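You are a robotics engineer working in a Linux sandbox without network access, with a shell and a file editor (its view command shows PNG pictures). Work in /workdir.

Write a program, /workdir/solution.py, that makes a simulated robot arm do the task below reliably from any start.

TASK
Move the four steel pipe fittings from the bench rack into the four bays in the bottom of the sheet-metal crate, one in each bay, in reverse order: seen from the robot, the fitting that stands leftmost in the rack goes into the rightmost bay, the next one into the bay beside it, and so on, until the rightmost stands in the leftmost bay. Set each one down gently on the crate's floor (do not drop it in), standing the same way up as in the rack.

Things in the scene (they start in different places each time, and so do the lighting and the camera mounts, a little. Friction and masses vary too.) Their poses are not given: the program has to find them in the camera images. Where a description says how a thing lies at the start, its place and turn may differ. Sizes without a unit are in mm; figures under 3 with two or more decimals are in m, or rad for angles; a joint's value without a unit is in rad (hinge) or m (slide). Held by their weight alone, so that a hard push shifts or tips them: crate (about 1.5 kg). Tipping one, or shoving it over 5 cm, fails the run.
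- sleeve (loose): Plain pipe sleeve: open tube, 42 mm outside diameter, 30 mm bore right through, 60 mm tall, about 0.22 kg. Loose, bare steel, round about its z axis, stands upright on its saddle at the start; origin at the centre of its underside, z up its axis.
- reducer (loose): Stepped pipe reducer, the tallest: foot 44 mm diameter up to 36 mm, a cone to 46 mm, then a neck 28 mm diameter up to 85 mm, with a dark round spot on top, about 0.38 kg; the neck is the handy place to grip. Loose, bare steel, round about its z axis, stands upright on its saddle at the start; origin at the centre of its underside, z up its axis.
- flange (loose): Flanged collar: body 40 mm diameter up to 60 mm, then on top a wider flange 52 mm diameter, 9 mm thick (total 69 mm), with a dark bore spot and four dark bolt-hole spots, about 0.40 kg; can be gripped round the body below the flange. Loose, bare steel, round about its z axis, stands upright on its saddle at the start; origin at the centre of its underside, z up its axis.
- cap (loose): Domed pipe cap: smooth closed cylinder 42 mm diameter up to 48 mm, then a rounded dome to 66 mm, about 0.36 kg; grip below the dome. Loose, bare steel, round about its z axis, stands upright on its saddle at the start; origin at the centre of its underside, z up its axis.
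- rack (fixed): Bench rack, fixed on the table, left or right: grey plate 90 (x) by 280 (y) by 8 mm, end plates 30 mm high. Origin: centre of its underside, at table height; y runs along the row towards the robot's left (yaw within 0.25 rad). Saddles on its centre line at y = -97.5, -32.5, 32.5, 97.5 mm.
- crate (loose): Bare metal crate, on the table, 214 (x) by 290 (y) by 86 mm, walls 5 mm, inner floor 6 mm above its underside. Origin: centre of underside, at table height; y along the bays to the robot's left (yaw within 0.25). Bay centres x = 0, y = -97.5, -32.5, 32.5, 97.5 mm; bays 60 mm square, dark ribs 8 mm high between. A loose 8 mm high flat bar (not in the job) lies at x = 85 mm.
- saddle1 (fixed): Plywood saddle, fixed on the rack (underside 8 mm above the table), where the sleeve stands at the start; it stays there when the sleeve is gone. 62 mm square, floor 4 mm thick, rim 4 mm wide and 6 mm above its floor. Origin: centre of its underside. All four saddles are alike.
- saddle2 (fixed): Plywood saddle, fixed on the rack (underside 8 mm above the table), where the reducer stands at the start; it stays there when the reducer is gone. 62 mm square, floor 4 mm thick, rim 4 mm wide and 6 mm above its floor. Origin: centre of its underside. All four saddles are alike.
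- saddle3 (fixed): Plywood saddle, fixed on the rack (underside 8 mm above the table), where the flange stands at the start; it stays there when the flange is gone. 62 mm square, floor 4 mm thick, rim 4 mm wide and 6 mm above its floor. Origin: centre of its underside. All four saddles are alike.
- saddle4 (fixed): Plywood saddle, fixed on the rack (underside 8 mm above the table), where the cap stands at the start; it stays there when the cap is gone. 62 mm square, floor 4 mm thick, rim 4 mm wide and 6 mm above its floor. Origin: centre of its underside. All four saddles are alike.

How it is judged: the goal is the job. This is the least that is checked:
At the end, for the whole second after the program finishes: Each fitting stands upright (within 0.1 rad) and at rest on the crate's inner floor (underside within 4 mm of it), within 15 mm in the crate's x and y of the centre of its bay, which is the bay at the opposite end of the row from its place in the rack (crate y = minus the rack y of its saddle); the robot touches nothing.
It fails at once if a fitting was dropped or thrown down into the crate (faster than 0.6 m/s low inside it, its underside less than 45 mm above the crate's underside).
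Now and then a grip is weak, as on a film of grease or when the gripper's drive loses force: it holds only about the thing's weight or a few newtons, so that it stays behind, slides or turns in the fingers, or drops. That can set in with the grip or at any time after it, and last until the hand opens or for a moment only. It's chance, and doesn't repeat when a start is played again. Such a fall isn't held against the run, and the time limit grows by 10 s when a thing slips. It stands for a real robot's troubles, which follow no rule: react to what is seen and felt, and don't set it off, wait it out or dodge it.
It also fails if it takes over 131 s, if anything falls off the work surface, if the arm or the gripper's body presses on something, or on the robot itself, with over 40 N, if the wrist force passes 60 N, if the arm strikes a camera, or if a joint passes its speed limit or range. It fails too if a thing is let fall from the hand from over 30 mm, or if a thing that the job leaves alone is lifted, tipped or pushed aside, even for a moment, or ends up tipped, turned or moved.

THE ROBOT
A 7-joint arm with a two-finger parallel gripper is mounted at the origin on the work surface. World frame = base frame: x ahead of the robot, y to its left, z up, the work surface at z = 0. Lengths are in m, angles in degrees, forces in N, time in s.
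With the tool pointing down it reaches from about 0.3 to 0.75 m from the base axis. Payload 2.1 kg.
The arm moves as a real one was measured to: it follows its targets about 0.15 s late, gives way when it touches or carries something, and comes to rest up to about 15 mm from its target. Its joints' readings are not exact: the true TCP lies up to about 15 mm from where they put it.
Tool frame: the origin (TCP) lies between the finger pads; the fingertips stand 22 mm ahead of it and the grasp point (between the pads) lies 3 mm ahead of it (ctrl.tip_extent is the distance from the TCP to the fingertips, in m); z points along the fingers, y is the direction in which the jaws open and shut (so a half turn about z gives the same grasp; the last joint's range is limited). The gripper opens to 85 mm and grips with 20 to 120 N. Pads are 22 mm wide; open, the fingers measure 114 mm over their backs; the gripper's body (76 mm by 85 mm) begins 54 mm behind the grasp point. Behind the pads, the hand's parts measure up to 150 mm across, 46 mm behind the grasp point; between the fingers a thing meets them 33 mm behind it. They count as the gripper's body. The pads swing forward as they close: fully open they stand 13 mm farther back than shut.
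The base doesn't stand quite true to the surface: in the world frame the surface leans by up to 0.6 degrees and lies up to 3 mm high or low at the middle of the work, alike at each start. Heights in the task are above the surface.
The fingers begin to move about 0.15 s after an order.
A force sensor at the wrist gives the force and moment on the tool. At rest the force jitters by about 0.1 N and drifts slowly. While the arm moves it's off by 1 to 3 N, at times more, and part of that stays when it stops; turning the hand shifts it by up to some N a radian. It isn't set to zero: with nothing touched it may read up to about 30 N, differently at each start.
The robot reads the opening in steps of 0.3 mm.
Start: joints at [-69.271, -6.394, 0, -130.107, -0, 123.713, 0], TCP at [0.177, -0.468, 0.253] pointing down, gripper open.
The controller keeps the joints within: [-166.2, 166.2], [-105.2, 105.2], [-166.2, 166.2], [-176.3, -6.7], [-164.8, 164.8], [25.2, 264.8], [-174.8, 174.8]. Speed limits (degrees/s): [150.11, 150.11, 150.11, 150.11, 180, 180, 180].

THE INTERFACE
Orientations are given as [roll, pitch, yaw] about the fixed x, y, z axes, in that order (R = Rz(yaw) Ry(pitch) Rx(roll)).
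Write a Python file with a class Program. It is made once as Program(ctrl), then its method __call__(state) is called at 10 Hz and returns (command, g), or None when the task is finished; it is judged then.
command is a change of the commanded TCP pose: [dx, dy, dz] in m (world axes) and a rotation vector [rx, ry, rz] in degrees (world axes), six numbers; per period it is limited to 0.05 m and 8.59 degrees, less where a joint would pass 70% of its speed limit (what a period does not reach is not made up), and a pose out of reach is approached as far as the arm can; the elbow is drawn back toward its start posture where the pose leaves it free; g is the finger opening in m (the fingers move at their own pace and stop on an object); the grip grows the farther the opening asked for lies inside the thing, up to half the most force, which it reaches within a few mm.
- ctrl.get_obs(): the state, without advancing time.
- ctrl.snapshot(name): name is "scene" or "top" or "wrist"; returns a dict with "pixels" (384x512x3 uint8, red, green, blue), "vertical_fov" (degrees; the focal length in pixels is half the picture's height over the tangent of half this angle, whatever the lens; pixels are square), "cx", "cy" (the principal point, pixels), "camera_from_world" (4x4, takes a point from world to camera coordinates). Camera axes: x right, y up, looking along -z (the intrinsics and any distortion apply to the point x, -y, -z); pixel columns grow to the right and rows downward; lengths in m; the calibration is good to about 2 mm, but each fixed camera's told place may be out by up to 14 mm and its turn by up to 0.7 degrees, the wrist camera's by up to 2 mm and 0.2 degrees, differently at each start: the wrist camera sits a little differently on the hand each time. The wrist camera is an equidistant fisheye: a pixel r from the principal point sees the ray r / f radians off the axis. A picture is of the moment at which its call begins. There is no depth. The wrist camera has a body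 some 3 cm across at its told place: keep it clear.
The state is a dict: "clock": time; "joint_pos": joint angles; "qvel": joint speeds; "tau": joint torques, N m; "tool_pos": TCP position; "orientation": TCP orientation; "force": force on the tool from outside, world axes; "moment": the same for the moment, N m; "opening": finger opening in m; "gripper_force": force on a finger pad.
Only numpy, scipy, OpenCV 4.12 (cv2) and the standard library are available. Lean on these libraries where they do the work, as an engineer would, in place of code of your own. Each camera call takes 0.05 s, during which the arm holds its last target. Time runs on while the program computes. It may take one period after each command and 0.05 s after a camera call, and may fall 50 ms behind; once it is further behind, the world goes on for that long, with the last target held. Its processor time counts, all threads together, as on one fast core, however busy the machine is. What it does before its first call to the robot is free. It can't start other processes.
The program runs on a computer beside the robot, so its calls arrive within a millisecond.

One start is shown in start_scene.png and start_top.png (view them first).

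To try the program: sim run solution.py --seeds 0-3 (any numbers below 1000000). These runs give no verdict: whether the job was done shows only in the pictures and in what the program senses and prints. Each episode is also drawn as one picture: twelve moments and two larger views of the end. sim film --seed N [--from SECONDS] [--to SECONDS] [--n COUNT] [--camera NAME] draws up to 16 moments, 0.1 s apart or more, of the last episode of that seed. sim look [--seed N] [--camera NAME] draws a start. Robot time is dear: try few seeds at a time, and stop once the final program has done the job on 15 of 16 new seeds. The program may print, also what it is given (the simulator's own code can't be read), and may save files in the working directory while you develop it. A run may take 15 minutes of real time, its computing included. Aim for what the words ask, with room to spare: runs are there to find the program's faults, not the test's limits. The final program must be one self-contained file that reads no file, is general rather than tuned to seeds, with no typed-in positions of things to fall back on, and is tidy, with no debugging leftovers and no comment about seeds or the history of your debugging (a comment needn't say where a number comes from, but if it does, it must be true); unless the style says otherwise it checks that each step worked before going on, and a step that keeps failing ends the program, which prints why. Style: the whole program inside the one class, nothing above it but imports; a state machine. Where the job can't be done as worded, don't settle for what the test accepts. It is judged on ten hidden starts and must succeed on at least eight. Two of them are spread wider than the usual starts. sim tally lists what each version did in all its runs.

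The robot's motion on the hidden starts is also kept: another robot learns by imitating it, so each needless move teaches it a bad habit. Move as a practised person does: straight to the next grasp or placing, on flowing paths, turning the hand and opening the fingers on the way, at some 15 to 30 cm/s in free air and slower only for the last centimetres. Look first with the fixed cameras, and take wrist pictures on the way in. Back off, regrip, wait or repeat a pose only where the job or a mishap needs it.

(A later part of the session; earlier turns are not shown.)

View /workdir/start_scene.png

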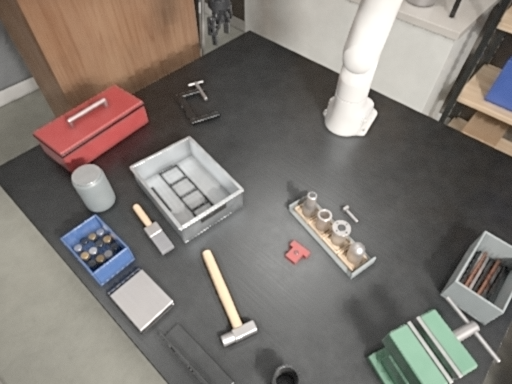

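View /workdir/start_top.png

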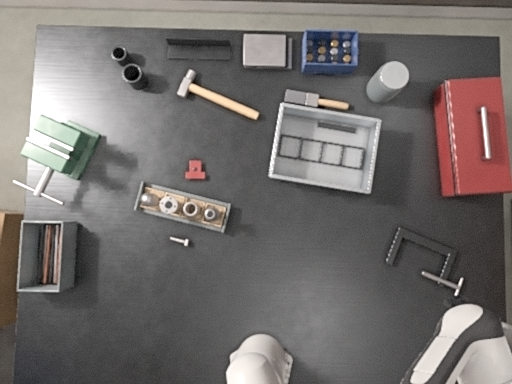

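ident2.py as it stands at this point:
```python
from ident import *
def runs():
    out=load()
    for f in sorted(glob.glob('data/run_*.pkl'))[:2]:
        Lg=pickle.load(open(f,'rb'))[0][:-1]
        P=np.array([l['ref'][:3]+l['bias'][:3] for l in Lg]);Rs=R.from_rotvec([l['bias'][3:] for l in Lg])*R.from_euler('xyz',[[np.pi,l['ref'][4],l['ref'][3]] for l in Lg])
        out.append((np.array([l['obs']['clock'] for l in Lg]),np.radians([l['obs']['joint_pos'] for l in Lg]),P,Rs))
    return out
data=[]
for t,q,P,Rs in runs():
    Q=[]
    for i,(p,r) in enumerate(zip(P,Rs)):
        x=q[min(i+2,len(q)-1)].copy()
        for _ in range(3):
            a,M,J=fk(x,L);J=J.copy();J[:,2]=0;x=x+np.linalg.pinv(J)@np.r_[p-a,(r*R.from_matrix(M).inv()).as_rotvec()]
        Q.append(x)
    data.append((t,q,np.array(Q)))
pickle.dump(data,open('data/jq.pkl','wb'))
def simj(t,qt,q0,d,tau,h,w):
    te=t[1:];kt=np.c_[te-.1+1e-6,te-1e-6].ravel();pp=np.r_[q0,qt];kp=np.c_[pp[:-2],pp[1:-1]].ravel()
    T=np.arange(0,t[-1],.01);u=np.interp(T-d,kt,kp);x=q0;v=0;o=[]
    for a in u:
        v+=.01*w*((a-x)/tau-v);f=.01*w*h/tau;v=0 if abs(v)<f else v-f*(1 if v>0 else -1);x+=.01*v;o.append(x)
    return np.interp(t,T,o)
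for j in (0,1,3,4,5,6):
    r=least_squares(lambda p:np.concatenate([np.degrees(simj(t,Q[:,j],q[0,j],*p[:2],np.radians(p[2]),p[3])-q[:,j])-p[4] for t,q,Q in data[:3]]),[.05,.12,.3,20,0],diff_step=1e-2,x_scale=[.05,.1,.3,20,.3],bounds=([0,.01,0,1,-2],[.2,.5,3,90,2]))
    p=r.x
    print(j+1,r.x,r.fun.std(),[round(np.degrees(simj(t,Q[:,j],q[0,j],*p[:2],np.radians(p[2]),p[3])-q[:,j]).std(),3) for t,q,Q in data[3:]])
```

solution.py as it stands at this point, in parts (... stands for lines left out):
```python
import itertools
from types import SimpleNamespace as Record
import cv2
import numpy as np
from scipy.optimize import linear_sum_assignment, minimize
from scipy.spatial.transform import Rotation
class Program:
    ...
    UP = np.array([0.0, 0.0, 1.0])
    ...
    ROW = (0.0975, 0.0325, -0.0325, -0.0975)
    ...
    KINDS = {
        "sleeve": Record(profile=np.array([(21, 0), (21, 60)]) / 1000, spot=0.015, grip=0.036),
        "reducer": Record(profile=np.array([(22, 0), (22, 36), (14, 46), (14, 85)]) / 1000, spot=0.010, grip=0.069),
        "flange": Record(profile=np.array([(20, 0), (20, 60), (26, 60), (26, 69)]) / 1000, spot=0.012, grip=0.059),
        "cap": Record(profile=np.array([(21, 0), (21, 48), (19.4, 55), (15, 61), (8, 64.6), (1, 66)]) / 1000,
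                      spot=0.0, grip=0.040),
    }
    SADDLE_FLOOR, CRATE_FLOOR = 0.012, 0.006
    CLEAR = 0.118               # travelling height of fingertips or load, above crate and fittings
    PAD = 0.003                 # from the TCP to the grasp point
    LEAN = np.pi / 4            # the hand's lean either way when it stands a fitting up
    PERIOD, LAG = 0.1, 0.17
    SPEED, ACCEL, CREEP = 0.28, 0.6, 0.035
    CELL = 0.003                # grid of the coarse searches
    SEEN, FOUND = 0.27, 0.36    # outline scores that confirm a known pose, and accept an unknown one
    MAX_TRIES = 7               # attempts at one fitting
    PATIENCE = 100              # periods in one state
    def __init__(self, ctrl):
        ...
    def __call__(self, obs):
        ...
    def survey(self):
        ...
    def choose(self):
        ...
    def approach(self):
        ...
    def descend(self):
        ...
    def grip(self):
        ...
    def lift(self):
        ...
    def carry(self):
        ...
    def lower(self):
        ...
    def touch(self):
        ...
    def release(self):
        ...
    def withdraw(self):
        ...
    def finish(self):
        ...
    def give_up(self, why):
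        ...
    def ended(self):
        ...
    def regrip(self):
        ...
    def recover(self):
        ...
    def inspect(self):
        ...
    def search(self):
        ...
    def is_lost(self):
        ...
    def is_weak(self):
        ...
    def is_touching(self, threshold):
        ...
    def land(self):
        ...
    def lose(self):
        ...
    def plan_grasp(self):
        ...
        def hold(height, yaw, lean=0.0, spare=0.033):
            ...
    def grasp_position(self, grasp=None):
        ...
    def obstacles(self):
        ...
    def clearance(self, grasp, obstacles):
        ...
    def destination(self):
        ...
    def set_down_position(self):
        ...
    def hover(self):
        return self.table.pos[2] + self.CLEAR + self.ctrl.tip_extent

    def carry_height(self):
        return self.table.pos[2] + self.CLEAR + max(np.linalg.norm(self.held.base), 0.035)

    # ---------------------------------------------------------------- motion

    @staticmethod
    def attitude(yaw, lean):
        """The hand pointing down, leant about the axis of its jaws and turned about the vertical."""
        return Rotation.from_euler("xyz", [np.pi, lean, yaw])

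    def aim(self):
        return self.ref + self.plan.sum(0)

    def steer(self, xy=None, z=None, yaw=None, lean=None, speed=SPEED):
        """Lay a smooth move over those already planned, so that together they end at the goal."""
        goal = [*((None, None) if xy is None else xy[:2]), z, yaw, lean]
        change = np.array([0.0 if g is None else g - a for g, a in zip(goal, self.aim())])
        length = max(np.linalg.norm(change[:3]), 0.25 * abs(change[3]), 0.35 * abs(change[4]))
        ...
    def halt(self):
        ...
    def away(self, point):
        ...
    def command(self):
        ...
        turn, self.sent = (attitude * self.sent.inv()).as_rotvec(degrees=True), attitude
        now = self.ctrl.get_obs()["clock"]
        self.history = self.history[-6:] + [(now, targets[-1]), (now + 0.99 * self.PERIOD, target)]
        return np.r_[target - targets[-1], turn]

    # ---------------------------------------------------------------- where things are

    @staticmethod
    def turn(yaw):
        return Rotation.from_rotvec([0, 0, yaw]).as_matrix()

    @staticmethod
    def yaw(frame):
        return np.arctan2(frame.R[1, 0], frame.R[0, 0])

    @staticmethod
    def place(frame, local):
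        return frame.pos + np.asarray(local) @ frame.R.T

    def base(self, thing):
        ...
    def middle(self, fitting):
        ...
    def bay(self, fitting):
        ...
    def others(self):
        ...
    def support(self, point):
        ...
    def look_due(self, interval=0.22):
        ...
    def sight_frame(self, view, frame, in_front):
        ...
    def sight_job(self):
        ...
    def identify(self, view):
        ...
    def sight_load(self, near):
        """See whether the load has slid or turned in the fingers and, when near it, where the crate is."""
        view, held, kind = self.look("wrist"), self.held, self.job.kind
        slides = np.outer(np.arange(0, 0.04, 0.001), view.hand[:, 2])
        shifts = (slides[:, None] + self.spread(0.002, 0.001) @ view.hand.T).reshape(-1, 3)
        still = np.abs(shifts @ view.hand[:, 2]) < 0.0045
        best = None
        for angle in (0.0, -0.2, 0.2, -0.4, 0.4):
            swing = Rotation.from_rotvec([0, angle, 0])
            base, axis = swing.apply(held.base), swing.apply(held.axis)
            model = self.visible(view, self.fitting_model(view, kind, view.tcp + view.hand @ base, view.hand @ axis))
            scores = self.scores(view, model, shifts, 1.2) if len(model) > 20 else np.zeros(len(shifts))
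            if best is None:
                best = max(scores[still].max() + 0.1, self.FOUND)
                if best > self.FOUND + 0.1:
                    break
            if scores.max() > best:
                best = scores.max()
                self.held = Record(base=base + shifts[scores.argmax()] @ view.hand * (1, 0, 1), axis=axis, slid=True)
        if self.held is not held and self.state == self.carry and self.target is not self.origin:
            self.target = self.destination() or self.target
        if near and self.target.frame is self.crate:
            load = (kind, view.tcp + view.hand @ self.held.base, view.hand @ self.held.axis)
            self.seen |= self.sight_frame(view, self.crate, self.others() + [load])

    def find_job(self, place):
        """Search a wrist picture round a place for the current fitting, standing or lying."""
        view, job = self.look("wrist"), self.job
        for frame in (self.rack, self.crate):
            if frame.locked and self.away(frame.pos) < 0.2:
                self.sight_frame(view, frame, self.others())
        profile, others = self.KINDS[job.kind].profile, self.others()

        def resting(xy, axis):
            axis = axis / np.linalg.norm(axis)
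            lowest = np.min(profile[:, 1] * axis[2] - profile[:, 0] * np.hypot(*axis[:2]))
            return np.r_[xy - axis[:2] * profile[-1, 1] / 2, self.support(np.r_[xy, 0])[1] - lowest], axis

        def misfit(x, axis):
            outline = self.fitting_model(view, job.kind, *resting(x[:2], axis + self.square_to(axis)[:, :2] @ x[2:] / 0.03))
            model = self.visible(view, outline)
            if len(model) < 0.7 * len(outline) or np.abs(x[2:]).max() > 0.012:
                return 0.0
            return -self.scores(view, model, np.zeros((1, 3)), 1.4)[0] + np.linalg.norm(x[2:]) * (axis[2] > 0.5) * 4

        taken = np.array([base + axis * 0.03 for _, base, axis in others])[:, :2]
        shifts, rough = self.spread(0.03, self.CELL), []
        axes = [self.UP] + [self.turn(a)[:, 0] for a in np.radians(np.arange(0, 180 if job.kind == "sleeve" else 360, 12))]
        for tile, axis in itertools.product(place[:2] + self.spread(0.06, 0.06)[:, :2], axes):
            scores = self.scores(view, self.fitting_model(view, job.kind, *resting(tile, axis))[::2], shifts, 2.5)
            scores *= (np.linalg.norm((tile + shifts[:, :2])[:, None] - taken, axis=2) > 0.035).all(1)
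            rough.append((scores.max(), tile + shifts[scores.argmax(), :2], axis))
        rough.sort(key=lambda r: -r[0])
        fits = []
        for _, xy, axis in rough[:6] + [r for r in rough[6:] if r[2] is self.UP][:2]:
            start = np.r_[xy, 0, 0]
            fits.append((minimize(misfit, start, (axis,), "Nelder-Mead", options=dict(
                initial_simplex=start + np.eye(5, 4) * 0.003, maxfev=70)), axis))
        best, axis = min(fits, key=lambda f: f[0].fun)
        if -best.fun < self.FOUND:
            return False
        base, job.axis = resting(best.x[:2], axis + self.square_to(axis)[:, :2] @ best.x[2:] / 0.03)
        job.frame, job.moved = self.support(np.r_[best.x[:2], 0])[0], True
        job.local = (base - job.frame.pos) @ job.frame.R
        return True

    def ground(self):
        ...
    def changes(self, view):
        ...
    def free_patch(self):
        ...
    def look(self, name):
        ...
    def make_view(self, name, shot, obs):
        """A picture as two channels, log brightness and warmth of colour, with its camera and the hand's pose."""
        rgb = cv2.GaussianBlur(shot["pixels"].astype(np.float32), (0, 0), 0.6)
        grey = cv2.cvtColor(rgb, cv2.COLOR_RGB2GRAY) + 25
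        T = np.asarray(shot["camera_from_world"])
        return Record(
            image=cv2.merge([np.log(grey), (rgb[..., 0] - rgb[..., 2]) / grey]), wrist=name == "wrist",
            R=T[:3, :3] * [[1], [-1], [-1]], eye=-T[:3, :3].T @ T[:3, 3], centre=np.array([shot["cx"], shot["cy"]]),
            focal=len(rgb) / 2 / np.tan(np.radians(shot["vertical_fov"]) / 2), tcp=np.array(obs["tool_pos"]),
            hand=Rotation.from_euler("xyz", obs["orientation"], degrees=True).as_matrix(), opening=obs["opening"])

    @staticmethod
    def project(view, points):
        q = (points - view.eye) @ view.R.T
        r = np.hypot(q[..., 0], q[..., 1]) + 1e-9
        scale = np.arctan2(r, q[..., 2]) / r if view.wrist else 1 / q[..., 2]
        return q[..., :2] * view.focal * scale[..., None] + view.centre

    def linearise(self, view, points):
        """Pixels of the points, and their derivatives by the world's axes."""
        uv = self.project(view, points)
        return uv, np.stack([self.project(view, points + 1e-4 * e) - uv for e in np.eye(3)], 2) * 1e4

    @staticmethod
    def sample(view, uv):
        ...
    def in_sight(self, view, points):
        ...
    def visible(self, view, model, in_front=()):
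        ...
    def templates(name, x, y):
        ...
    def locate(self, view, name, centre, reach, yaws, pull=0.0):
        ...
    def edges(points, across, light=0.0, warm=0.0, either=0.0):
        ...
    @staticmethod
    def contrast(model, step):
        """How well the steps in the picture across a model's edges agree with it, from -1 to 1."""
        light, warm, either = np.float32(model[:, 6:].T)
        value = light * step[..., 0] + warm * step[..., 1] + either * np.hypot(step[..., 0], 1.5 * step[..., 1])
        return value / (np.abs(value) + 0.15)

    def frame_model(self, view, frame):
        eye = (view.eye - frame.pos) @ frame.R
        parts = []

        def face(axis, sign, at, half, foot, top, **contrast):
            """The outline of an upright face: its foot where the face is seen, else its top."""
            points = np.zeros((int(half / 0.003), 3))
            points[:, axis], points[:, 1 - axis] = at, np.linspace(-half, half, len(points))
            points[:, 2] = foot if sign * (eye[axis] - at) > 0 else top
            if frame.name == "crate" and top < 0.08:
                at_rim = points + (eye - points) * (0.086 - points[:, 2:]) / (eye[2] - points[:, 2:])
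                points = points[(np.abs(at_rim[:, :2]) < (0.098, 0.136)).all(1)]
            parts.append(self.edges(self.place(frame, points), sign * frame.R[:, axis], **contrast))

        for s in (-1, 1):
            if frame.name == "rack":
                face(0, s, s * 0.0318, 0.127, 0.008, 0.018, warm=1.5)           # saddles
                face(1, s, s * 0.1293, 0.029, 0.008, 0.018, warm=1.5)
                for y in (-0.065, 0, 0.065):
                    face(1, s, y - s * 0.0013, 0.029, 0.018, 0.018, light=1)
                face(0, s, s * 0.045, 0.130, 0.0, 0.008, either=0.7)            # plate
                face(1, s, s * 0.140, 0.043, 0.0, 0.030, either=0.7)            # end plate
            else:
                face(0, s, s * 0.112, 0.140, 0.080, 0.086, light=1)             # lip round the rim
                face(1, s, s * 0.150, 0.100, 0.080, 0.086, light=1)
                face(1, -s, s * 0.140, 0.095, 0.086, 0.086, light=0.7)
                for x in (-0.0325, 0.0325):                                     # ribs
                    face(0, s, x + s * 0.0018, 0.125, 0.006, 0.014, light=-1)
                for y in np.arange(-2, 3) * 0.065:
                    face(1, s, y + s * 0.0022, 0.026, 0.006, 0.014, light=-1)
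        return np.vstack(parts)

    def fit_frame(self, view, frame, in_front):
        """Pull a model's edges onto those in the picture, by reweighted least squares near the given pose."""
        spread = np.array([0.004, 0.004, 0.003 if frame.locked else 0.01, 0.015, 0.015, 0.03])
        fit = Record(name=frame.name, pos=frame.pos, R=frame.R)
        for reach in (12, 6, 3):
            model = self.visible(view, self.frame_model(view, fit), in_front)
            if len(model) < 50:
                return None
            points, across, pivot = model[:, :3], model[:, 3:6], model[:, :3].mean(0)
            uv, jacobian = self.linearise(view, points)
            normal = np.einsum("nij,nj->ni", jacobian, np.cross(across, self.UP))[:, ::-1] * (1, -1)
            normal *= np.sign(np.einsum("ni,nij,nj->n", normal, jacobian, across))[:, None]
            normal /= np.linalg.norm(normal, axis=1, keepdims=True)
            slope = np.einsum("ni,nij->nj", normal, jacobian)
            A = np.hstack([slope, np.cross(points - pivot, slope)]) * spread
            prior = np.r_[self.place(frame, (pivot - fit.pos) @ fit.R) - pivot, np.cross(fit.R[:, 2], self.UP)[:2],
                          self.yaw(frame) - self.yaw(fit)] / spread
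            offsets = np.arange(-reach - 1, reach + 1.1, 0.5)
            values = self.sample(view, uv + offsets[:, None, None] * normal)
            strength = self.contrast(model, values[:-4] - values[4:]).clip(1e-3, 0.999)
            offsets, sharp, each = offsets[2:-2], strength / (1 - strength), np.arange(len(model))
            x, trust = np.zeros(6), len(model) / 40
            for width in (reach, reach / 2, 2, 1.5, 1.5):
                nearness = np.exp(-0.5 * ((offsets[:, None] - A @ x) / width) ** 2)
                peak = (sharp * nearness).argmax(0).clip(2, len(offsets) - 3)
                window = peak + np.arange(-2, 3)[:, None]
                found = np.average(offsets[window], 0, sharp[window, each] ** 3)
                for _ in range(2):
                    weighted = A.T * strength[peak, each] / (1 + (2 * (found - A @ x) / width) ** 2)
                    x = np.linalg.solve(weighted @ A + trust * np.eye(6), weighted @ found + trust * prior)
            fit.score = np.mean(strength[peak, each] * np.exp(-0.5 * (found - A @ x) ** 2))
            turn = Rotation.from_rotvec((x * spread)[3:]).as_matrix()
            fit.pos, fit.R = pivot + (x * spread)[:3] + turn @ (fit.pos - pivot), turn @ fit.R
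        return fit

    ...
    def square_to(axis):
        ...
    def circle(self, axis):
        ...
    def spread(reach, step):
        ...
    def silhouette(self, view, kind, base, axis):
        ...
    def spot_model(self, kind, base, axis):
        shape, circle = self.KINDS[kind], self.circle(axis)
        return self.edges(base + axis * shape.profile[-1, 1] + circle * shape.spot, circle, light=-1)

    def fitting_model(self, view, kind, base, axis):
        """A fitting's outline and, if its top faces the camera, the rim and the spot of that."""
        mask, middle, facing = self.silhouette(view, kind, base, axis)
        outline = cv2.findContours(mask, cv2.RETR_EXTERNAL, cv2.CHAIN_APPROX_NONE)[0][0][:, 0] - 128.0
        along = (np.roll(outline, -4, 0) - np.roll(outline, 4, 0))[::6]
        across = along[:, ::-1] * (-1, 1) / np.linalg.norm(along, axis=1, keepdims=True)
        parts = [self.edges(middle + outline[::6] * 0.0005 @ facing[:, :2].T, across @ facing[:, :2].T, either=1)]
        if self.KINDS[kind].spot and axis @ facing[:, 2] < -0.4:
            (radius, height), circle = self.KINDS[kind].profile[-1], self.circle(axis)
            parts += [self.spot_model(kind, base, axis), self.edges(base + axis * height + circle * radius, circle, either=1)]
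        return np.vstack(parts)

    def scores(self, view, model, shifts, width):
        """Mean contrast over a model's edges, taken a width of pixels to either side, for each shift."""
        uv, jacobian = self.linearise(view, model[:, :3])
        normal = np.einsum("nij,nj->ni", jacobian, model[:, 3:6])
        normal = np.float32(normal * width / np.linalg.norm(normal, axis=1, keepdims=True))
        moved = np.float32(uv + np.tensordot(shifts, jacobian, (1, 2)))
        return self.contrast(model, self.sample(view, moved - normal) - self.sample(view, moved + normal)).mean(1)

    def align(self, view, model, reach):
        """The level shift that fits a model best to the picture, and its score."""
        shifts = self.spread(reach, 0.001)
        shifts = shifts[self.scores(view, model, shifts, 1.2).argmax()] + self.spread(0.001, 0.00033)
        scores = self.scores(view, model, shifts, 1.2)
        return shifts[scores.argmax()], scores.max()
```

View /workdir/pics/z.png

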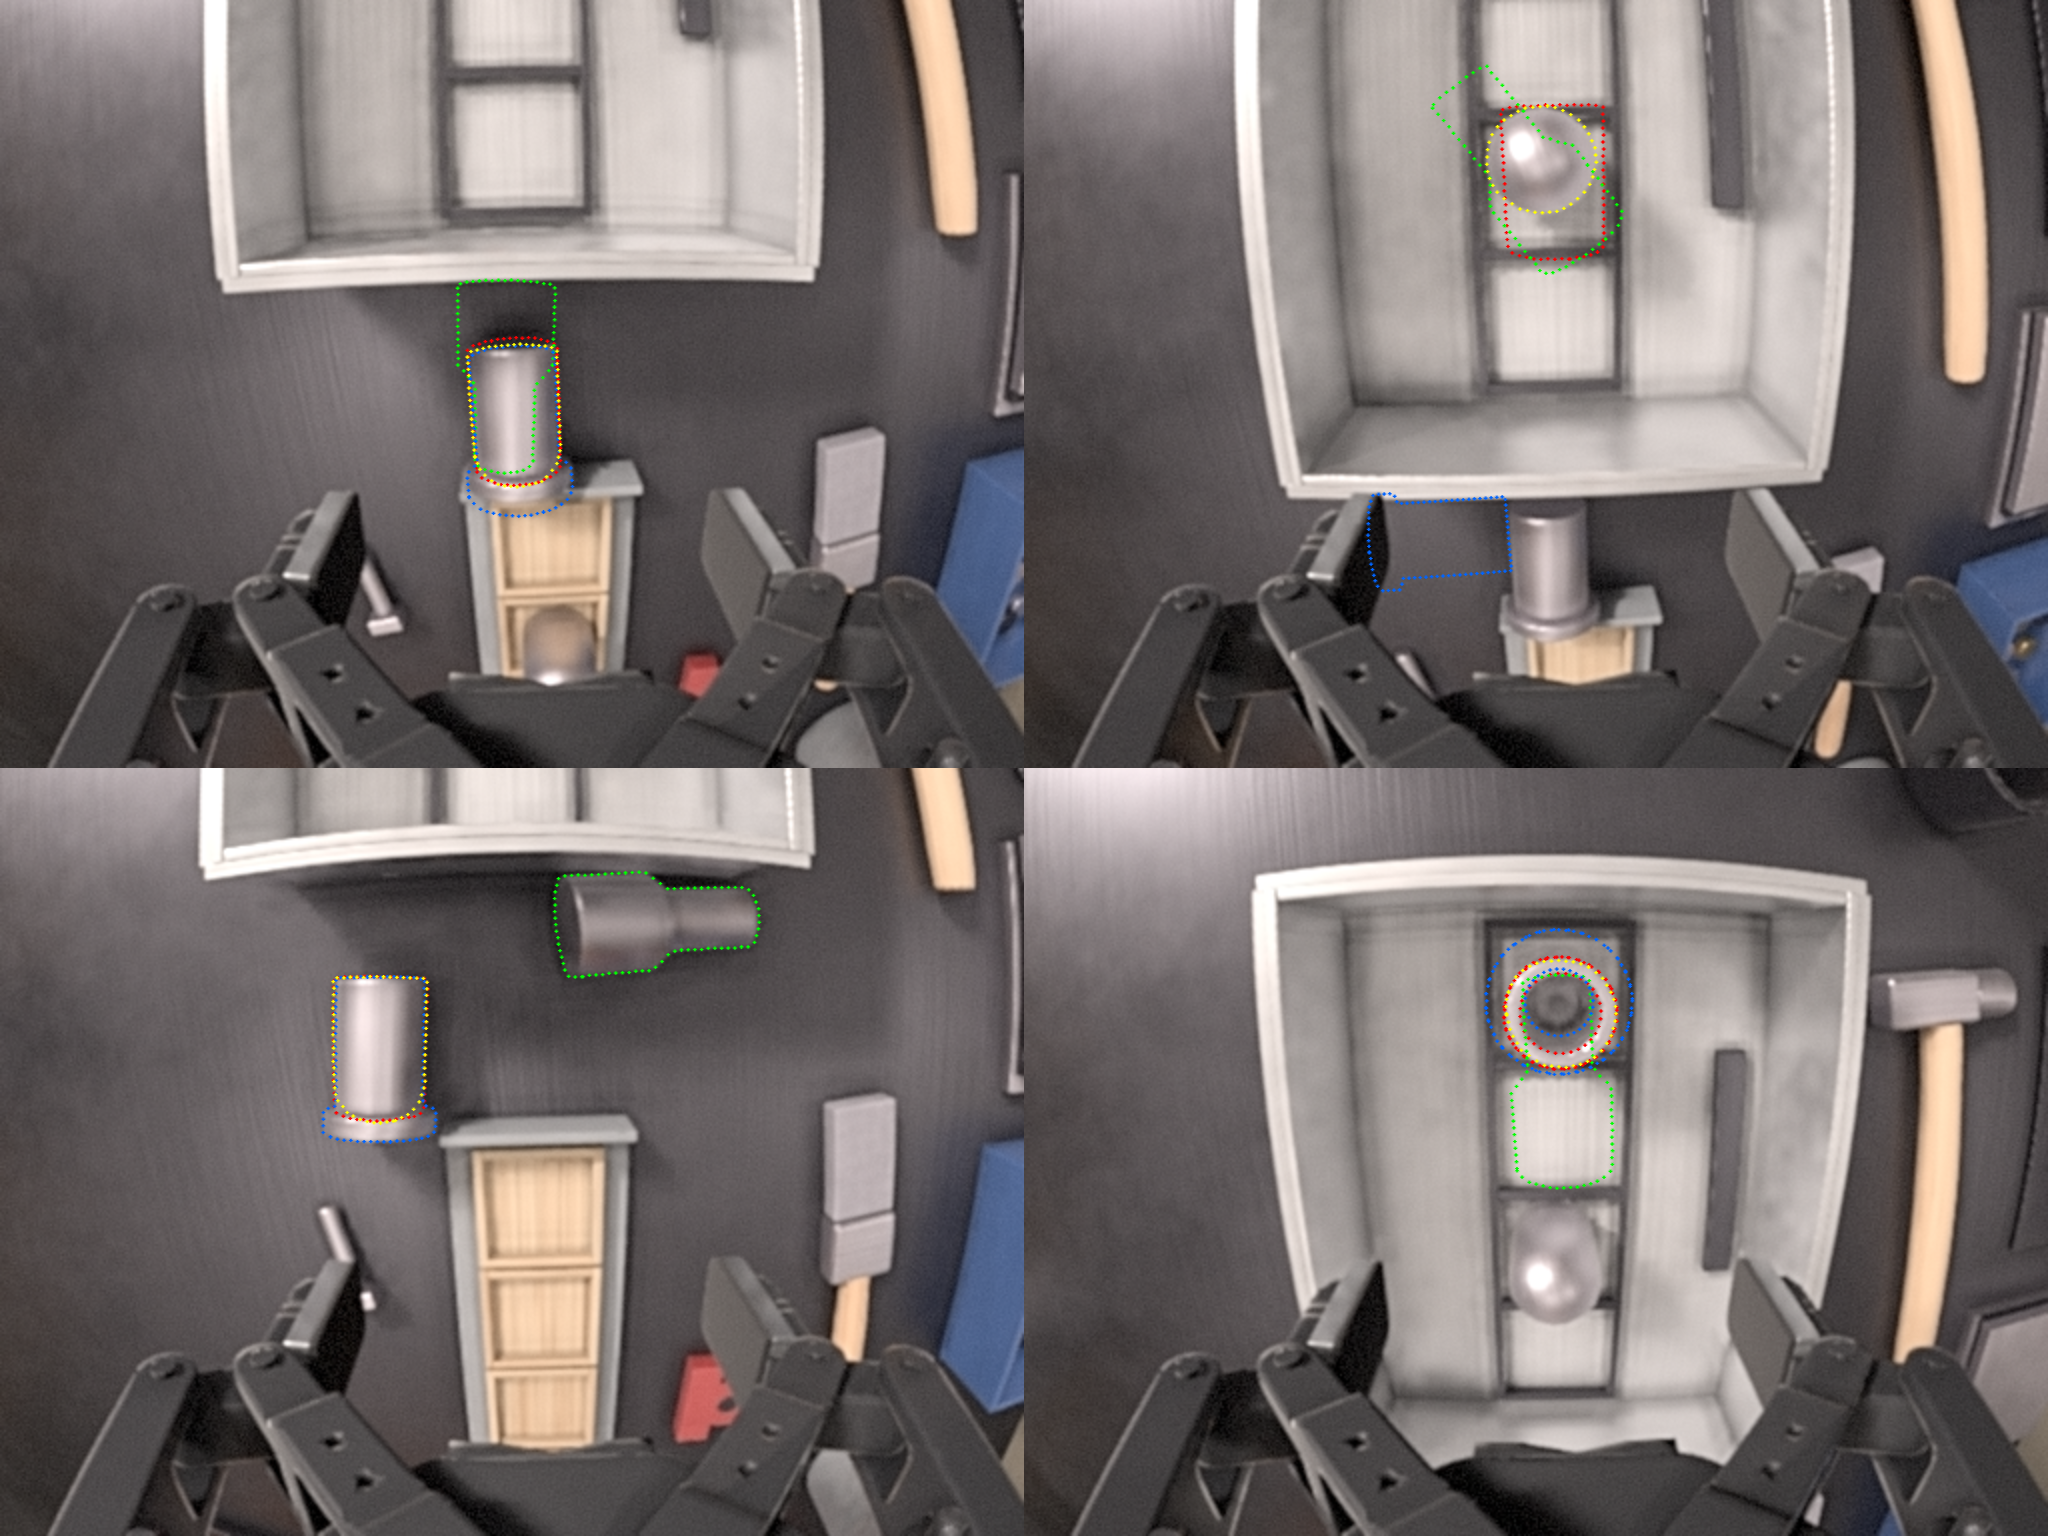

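```bash
cd /workdir; python3 - <<'E'
s=open('solution.py').read()
a=s.index("    def scores(self");
s=s[:a]+'''    def edge_field(self, view, blur):
        """For each pixel, the direction of the edge there, without and with its sign, shortened where it is faint."""
        if blur not in view.fields:
            gx, gy = (cv2.Sobel(view.image, cv2.CV_32F, *order, scale=1 / 8) for order in ((1, 0), (0, 1)))
            xx, yy, xy = (cv2.transform(a * b, np.array([[1.0, 2.0]])) for a, b in ((gx, gx), (gy, gy), (gx, gy)))
            power = xx + yy + self.FAINT ** 2
            field = cv2.merge([(xx - yy) / power, 2 * xy / power, gx[..., 0] / np.sqrt(power), gy[..., 0] / np.sqrt(power)])
            view.fields[blur] = cv2.GaussianBlur(field, (0, 0), blur)
        return view.fields[blur]

    def scores(self, view, model, shifts, blur=0.7):
        """How well a model's edges run along those in the picture, from -1 to 1, for each shift."""
        uv, jacobian = self.linearise(view, model[:, :3])
        tangent = np.einsum("nij,nj->ni", jacobian, np.cross(model[:, 3:6], model[:, 9:12]))
        normal = tangent[:, ::-1] * (1, -1)
        normal *= np.sign(np.einsum("ni,nij,nj->n", normal, jacobian, model[:, 3:6]))[:, None]
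        angle, light, either = np.arctan2(normal[:, 1], normal[:, 0]), model[:, 6], model[:, 8]
        wanted = np.c_[either * np.cos(2 * angle), either * np.sin(2 * angle), -light * np.cos(angle), -light * np.sin(angle)]
        moved = np.float32(uv + np.tensordot(shifts, jacobian, (1, 2)))
        return cv2.remap(self.edge_field(view, blur), moved, None, cv2.INTER_LINEAR).reshape(len(shifts), -1) @ np.float32(wanted).ravel() / len(model)

    def align(self, view, model, reach):
        """The level shift that fits a model best to the picture, and its score."""
        shifts = self.spread(reach, 0.001)
        shifts = shifts[self.scores(view, model, shifts).argmax()] + self.spread(0.001, 0.00033)
        scores = self.scores(view, model, shifts)
        return shifts[scores.argmax()], scores.max()
'''
# edge rows carry the tangent
s=s.replace('''        tangent = np.einsum("nij,nj->ni", jacobian, np.cross(model[:, 3:6], model[:, 9:12]))
        normal = tangent[:, ::-1] * (1, -1)
        normal *= np.sign(np.einsum("ni,nij,nj->n", normal, jacobian, model[:, 3:6]))[:, None]
''','')
s=s.replace('''        uv, jacobian = self.linearise(view, model[:, :3])
        angle, light, either = np.arctan2(normal[:, 1], normal[:, 0]), model[:, 6], model[:, 8]''','''        uv, jacobian, normal = self.linearise(view, model)
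        angle, light, either = np.arctan2(normal[:, 1], normal[:, 0]), model[:, 9], model[:, 11]''')
a=s.index("    def linearise(");b=s.index("    @staticmethod\n    def sample")
s=s[:a]+'''    def linearise(self, view, model):
        """Pixels of a model's points, their derivatives by the world's axes, and the edges' outward normals."""
        points, outward, along = model[:, :3], model[:, 3:6], model[:, 6:9]
        uv = self.project(view, points)
        jacobian = np.moveaxis(self.project(view, points + 1e-4 * np.eye(3)[:, None]) - uv, 0, 2) * 1e4
        normal = np.einsum("nij,nj->ni", jacobian, along)[:, ::-1] * (1, -1)
        normal *= np.where(np.einsum("ni,nij,nj->n", normal, jacobian, outward) < 0, -1, 1)[:, None]
        return uv, jacobian, normal / np.linalg.norm(normal, axis=1, keepdims=True)

'''+s[b:]
a=s.index("    @staticmethod\n    def edges(");b=s.index("    def frame_model")
s=s[:a]+'''    @staticmethod
    def edges(points, outward, facing, light=0.0, warm=0.0, either=0.0):
        """Rows of an edge model: point, outward and lengthwise direction, and whether the inside
        is lighter, warmer or just different. The edges lie in a plane square to `facing`."""
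        return np.hstack(np.broadcast_arrays(points, outward, np.cross(outward, facing), [light, warm, either]))

'''+s[b:]
s=s.replace("sign * frame.R[:, axis], **contrast","sign * frame.R[:, axis], self.UP, **contrast")
s=s.replace("circle * shape.spot, circle, light=-1","circle * shape.spot, circle, axis, light=-1")
s=s.replace("across @ facing[:, :2].T, either=1","across @ facing[:, :2].T, facing[:, 2], either=1").replace("circle * radius, circle, either=1","circle * radius, circle, axis, either=1")
a=s.index("            points, across, pivot = model");b=s.index("            slope = ")
s=s[:a]+'''            points, pivot, (light, warm, either) = model[:, :3], model[:, :3].mean(0), model[:, 9:].T
            uv, jacobian, normal = self.linearise(view, model)
'''+s[b:]
s=s.replace('''            strength = self.contrast(model, values[:-4] - values[4:]).clip(1e-3, 0.999)
            offsets, sharp, each = offsets[2:-2], strength / (1 - strength), np.arange(len(model))
''','''            lighter, warmer = np.moveaxis(values[:-4] - values[4:], -1, 0)
            sharp = np.maximum(light * lighter + warm * warmer + either * np.hypot(lighter, 1.5 * warmer), 1e-4)
            offsets, strength, each = offsets[2:-2], sharp / (sharp + 0.15), np.arange(len(model))
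''')
s=s.replace("model, shifts, 1.2)","model, shifts)").replace("np.zeros((1, 3)), 1.4)","np.zeros((1, 3)))").replace("shifts, 2.5)","shifts, 1.5)")
s=s.replace('opening=obs["opening"])','opening=obs["opening"], fields={})')
s=s.replace("    MAX_TRIES","    FAINT = 0.025               # brightness slope per pixel at which an edge counts half\n    MAX_TRIES",1)
open('solution.py','w').write(s)
E
cat > t9.py <<'E'
import pickle,glob,sys,time,collections
from solution import *
np.set_printoptions(precision=2,suppress=True,linewidth=200)
p=Program(None);K=list(p.KINDS)
runs=[pickle.load(open(f,'rb')) for f in sorted(glob.glob('data/run_*.pkl')) if f[-8:-4] in('2631','9214','6554','9780')]
for p.FAINT in (.015,.025,.04):
  G=collections.defaultdict(list)
  for L,P,N in runs:
    order=[r['kind'] for r in P if r['state']=='withdraw'];last={}
    for r in P:
        if r['name']!='wrist':continue
        v=p.make_view('wrist',r['shot'],r['obs'])
        if 'frame' in r:last[r['frame']['name']]=Record(**r['frame'],locked=True)
        def sc(k,b):
            o=p.fitting_model(v,k,b,p.UP);m=p.visible(v,o)
            return p.align(v,m,.007) if len(m)>.7*len(o) else (None,np.nan)
        k=r['kind'];i=order.index(k) if k in order else 0
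        if r['state']=='descend':
            b=p.place(last['rack'],(0,p.ROW[i],.012));s,q=sc(k,b);G['rack',k].append(q)
            if s is not None:G['rackshift',k].append(np.linalg.norm(s)*1e3)
            if i:
                for kk in K:G['emptysaddle',kk].append(sc(kk,p.place(last['rack'],(0,p.ROW[i-1],.012)))[1])
            for kk in K[:3]:
                m=p.visible(v,p.spot_model(kk,b,p.UP))
                if len(m)>=28:G['spot',kk,kk==k].append(p.align(v,m,.007)[1])
        if r['state']=='withdraw':
            c=p.fit_frame(v,last['crate'],[(k,p.place(last['crate'],(0,-p.ROW[i],.006)),p.UP)]) or last['crate']
            s,q=sc(k,p.place(c,(0,-p.ROW[i],.006)));G['bay',k].append(q)
            if s is not None:G['bayshift',k].append(np.abs(s).max()*1e3)
            if i<3:
                for kk in K:G['emptybay',kk].append(sc(kk,p.place(c,(0,-p.ROW[i+1],.006)))[1])
  print(p.FAINT)
  for k in sorted(G):print('  ',k,len(G[k]),int(np.isnan(G[k]).sum()),np.nanpercentile(G[k],[0,50,100]))
E
export OMP_NUM_THREADS=1 OPENBLAS_NUM_THREADS=1; python3 t9.py;  python3 t8.py
```

```text
0.015
   ('bay', 'cap') 4 0 [0.5  0.56 0.6 ]
   ('bay', 'flange') 4 1 [0.59 0.63 0.7 ]
   ('bay', 'reducer') 4 4 [nan nan nan]
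   ('bay', 'sleeve') 4 0 [0.43 0.5  0.6 ]
   ('bayshift', 'cap') 4 0 [4.   5.67 7.66]
   ('bayshift', 'flange') 3 0 [3.   5.   7.33]
   ('bayshift', 'sleeve') 4 0 [2.67 4.34 6.34]
   ('emptybay', 'cap') 12 0 [0.42 0.48 0.56]
   ('emptybay', 'flange') 12 0 [0.27 0.3  0.35]
   ('emptybay', 'reducer') 12 0 [0.22 0.25 0.3 ]
   ('emptybay', 'sleeve') 12 0 [0.28 0.31 0.35]
   ('emptysaddle', 'cap') 29 0 [0.47 0.52 0.57]
   ('emptysaddle', 'flange') 29 1 [0.34 0.39 0.46]
   ('emptysaddle', 'reducer') 29 1 [0.17 0.32 0.38]
   ('emptysaddle', 'sleeve') 29 0 [0.25 0.37 0.42]
   ('rack', 'cap') 11 0 [0.46 0.6  0.78]
   ('rack', 'flange') 8 0 [0.61 0.67 0.76]
   ('rack', 'reducer') 8 0 [0.67 0.71 0.8 ]
   ('rack', 'sleeve') 12 0 [0.6  0.69 0.81]
   ('rackshift', 'cap') 11 0 [1.   2.87 5.69]
   ('rackshift', 'flange') 8 0 [1.37 2.34 5.01]
   ('rackshift', 'reducer') 8 0 [1.2  2.51 5.37]
   ('rackshift', 'sleeve') 12 0 [3.35 4.03 6.84]
   ('spot', 'flange', False) 30 0 [0.11 0.27 0.8 ]
   ('spot', 'flange', True) 8 0 [0.93 0.98 0.98]
   ('spot', 'reducer', False) 28 0 [0.17 0.38 0.93]
   ('spot', 'reducer', True) 8 0 [0.89 0.95 0.96]
   ('spot', 'sleeve', False) 27 0 [0.09 0.26 0.38]
   ('spot', 'sleeve', True) 12 0 [0.82 0.9  0.92]
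0.025
   ('bay', 'cap') 4 0 [0.43 0.47 0.52]
   ('bay', 'flange') 4 1 [0.54 0.58 0.64]
   ('bay', 'reducer') 4 4 [nan nan nan]
   ('bay', 'sleeve') 4 0 [0.38 0.46 0.55]
   ('bayshift', 'cap') 4 0 [4.   5.34 7.33]
   ('bayshift', 'flange') 3 0 [3.   5.   7.33]
   ('bayshift', 'sleeve') 4 0 [2.67 4.5  6.34]
   ('emptybay', 'cap') 12 0 [0.34 0.4  0.48]
   ('emptybay', 'flange') 12 0 [0.23 0.26 0.3 ]
   ('emptybay', 'reducer') 12 0 [0.19 0.22 0.26]
   ('emptybay', 'sleeve') 12 0 [0.25 0.28 0.31]
   ('emptysaddle', 'cap') 29 0 [0.39 0.45 0.49]
   ('emptysaddle', 'flange') 29 1 [0.28 0.35 0.42]
   ('emptysaddle', 'reducer') 29 1 [0.19 0.27 0.34]
   ('emptysaddle', 'sleeve') 29 0 [0.2  0.32 0.36]
   ('rack', 'cap') 11 0 [0.4  0.53 0.72]
   ('rack', 'flange') 8 0 [0.55 0.62 0.72]
   ('rack', 'reducer') 8 0 [0.63 0.66 0.76]
   ('rack', 'sleeve') 12 0 [0.55 0.65 0.77]
   ('rackshift', 'cap') 11 0 [0.67 2.86 5.04]
   ('rackshift', 'flange') 8 0 [1.33 2.34 5.01]
   ('rackshift', 'reducer') 8 0 [1.2  2.51 5.04]
   ('rackshift', 'sleeve') 12 0 [3.35 4.03 6.84]
   ('spot', 'flange', False) 30 0 [0.11 0.26 0.77]
   ('spot', 'flange', True) 8 0 [0.91 0.96 0.97]
   ('spot', 'reducer', False) 28 0 [0.15 0.34 0.91]
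   ('spot', 'reducer', True) 8 0 [0.86 0.94 0.94]
   ('spot', 'sleeve', False) 27 0 [0.1  0.23 0.34]
   ('spot', 'sleeve', True) 12 0 [0.8  0.88 0.91]
0.04
   ('bay', 'cap') 4 0 [0.33 0.37 0.44]
   ('bay', 'flange') 4 1 [0.48 0.52 0.56]
   ('bay', 'reducer') 4 4 [nan nan nan]
   ('bay', 'sleeve') 4 0 [0.32 0.41 0.48]
   ('bayshift', 'cap') 4 0 [3.67 5.17 7.  ]
   ('bayshift', 'flange') 3 0 [3.   4.67 7.  ]
   ('bayshift', 'sleeve') 4 0 [2.67 4.5  6.34]
   ('emptybay', 'cap') 12 0 [0.27 0.32 0.38]
   ('emptybay', 'flange') 12 0 [0.19 0.21 0.25]
   ('emptybay', 'reducer') 12 0 [0.15 0.18 0.21]
   ('emptybay', 'sleeve') 12 0 [0.21 0.23 0.25]
   ('emptysaddle', 'cap') 29 0 [0.3  0.36 0.41]
   ('emptysaddle', 'flange') 29 1 [0.21 0.32 0.38]
   ('emptysaddle', 'reducer') 29 1 [0.15 0.23 0.31]
   ('emptysaddle', 'sleeve') 29 0 [0.15 0.26 0.31]
   ('rack', 'cap') 11 0 [0.33 0.43 0.63]
   ('rack', 'flange') 8 0 [0.48 0.55 0.66]
   ('rack', 'reducer') 8 0 [0.55 0.58 0.68]
   ('rack', 'sleeve') 12 0 [0.49 0.58 0.71]
   ('rackshift', 'cap') 11 0 [0.67 2.68 4.08]
   ('rackshift', 'flange') 8 0 [1.   2.18 4.68]
   ('rackshift', 'reducer') 8 0 [1.2  2.6  5.04]
   ('rackshift', 'sleeve') 12 0 [3.35 4.03 6.6 ]
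   ('spot', 'flange', False) 30 0 [0.11 0.25 0.72]
   ('spot', 'flange', True) 8 0 [0.87 0.92 0.94]
   ('spot', 'reducer', False) 28 0 [0.14 0.31 0.88]
   ('spot', 'reducer', True) 8 0 [0.83 0.9  0.91]
   ('spot', 'sleeve', False) 27 0 [0.09 0.18 0.32]
   ('spot', 'sleeve', True) 12 0 [0.77 0.85 0.88]
flange sleeve True 1.68 0.67 [604. -38.   2.  -0.] [0.1 1.  0. ] | 0.66 0.63 0.52 0.48 0.44 0.28 0.27
flange reducer True 1.93 0.52 [603. -26.  -4.   3.] [ 0.1 -1.   0. ] | 0.5 0.46 0.43 0.42 0.39 0.28 0.28
flange flange True 2.05 0.69 [603. -45.  -5.   9.] [ 0.1 -1.   0. ] | 0.63 0.55 0.55 0.53 0.43 0.24 -0.0
flange cap True 1.68 0.71 [603. -47.   2.   2.] [-0.1 -1.   0. ] | 0.7 0.68 0.68 0.56 0.56 0.41 0.33
cap sleeve True 1.53 0.51 [617.  94.   2.  -2.] [1. 0. 0.] | 0.48 0.47 0.47 0.46 0.44 0.37 0.32
cap reducer True 1.42 0.4 [703.  12.  -0.  -6.] [ 1.  -0.2  0. ] | 0.39 0.38 0.37 0.36 0.35 0.33 -0.0
cap flange True 1.76 0.41 [622. 147.   0.  -0.] [0. 0. 1.] | 0.4 0.39 0.39 0.37 0.36 0.24 -0.0
cap cap True 1.62 0.61 [621. 159.   1.  -0.] [0. 0. 1.] | 0.47 0.46 0.46 0.46 0.46 0.34 0.28
reducer sleeve True 1.57 0.76 [547. -37.  -1.  -1.] [0.1 1.  0. ] | 0.55 0.55 0.55 0.54 0.49 0.28 0.28
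reducer reducer True 1.78 0.78 [676.   9.   4.   1.] [1. 0. 0.] | 0.44 0.44 0.41 0.4 0.39 0.26 0.19
reducer flange True 1.70 0.83 [547. -42.  -0.   3.] [-0.1 -1.   0. ] | 0.83 0.62 0.59 0.59 0.48 0.35 0.25
reducer cap True 1.57 0.74 [547. -40.  -1.   1.] [-0.1 -1.   0. ] | 0.67 0.65 0.62 0.61 0.53 0.51 0.43
sleeve sleeve True 1.46 0.83 [635. 280.  -1.  -0.] [0. 0. 1.] | 0.55 0.53 0.53 0.5 0.49 0.33 0.27
sleeve reducer True 1.85 0.6 [633. 286.  -0.   0.] [0. 0. 1.] | 0.47 0.44 0.44 0.43 0.38 0.34 0.25
sleeve flange True 1.68 0.63 [635. 286.  -0.  -0.] [0. 0. 1.] | 0.45 0.43 0.43 0.4 0.39 0.35 -0.0
sleeve cap True 1.56 0.84 [635. 278.  -1.   2.] [0. 0. 1.] | 0.57 0.57 0.55 0.52 0.52 0.49 0.49
numpy/lib/_nanfunctions_impl.py:1406: RuntimeWarning: All-NaN slice encountered
  return _nanquantile_unchecked(
```

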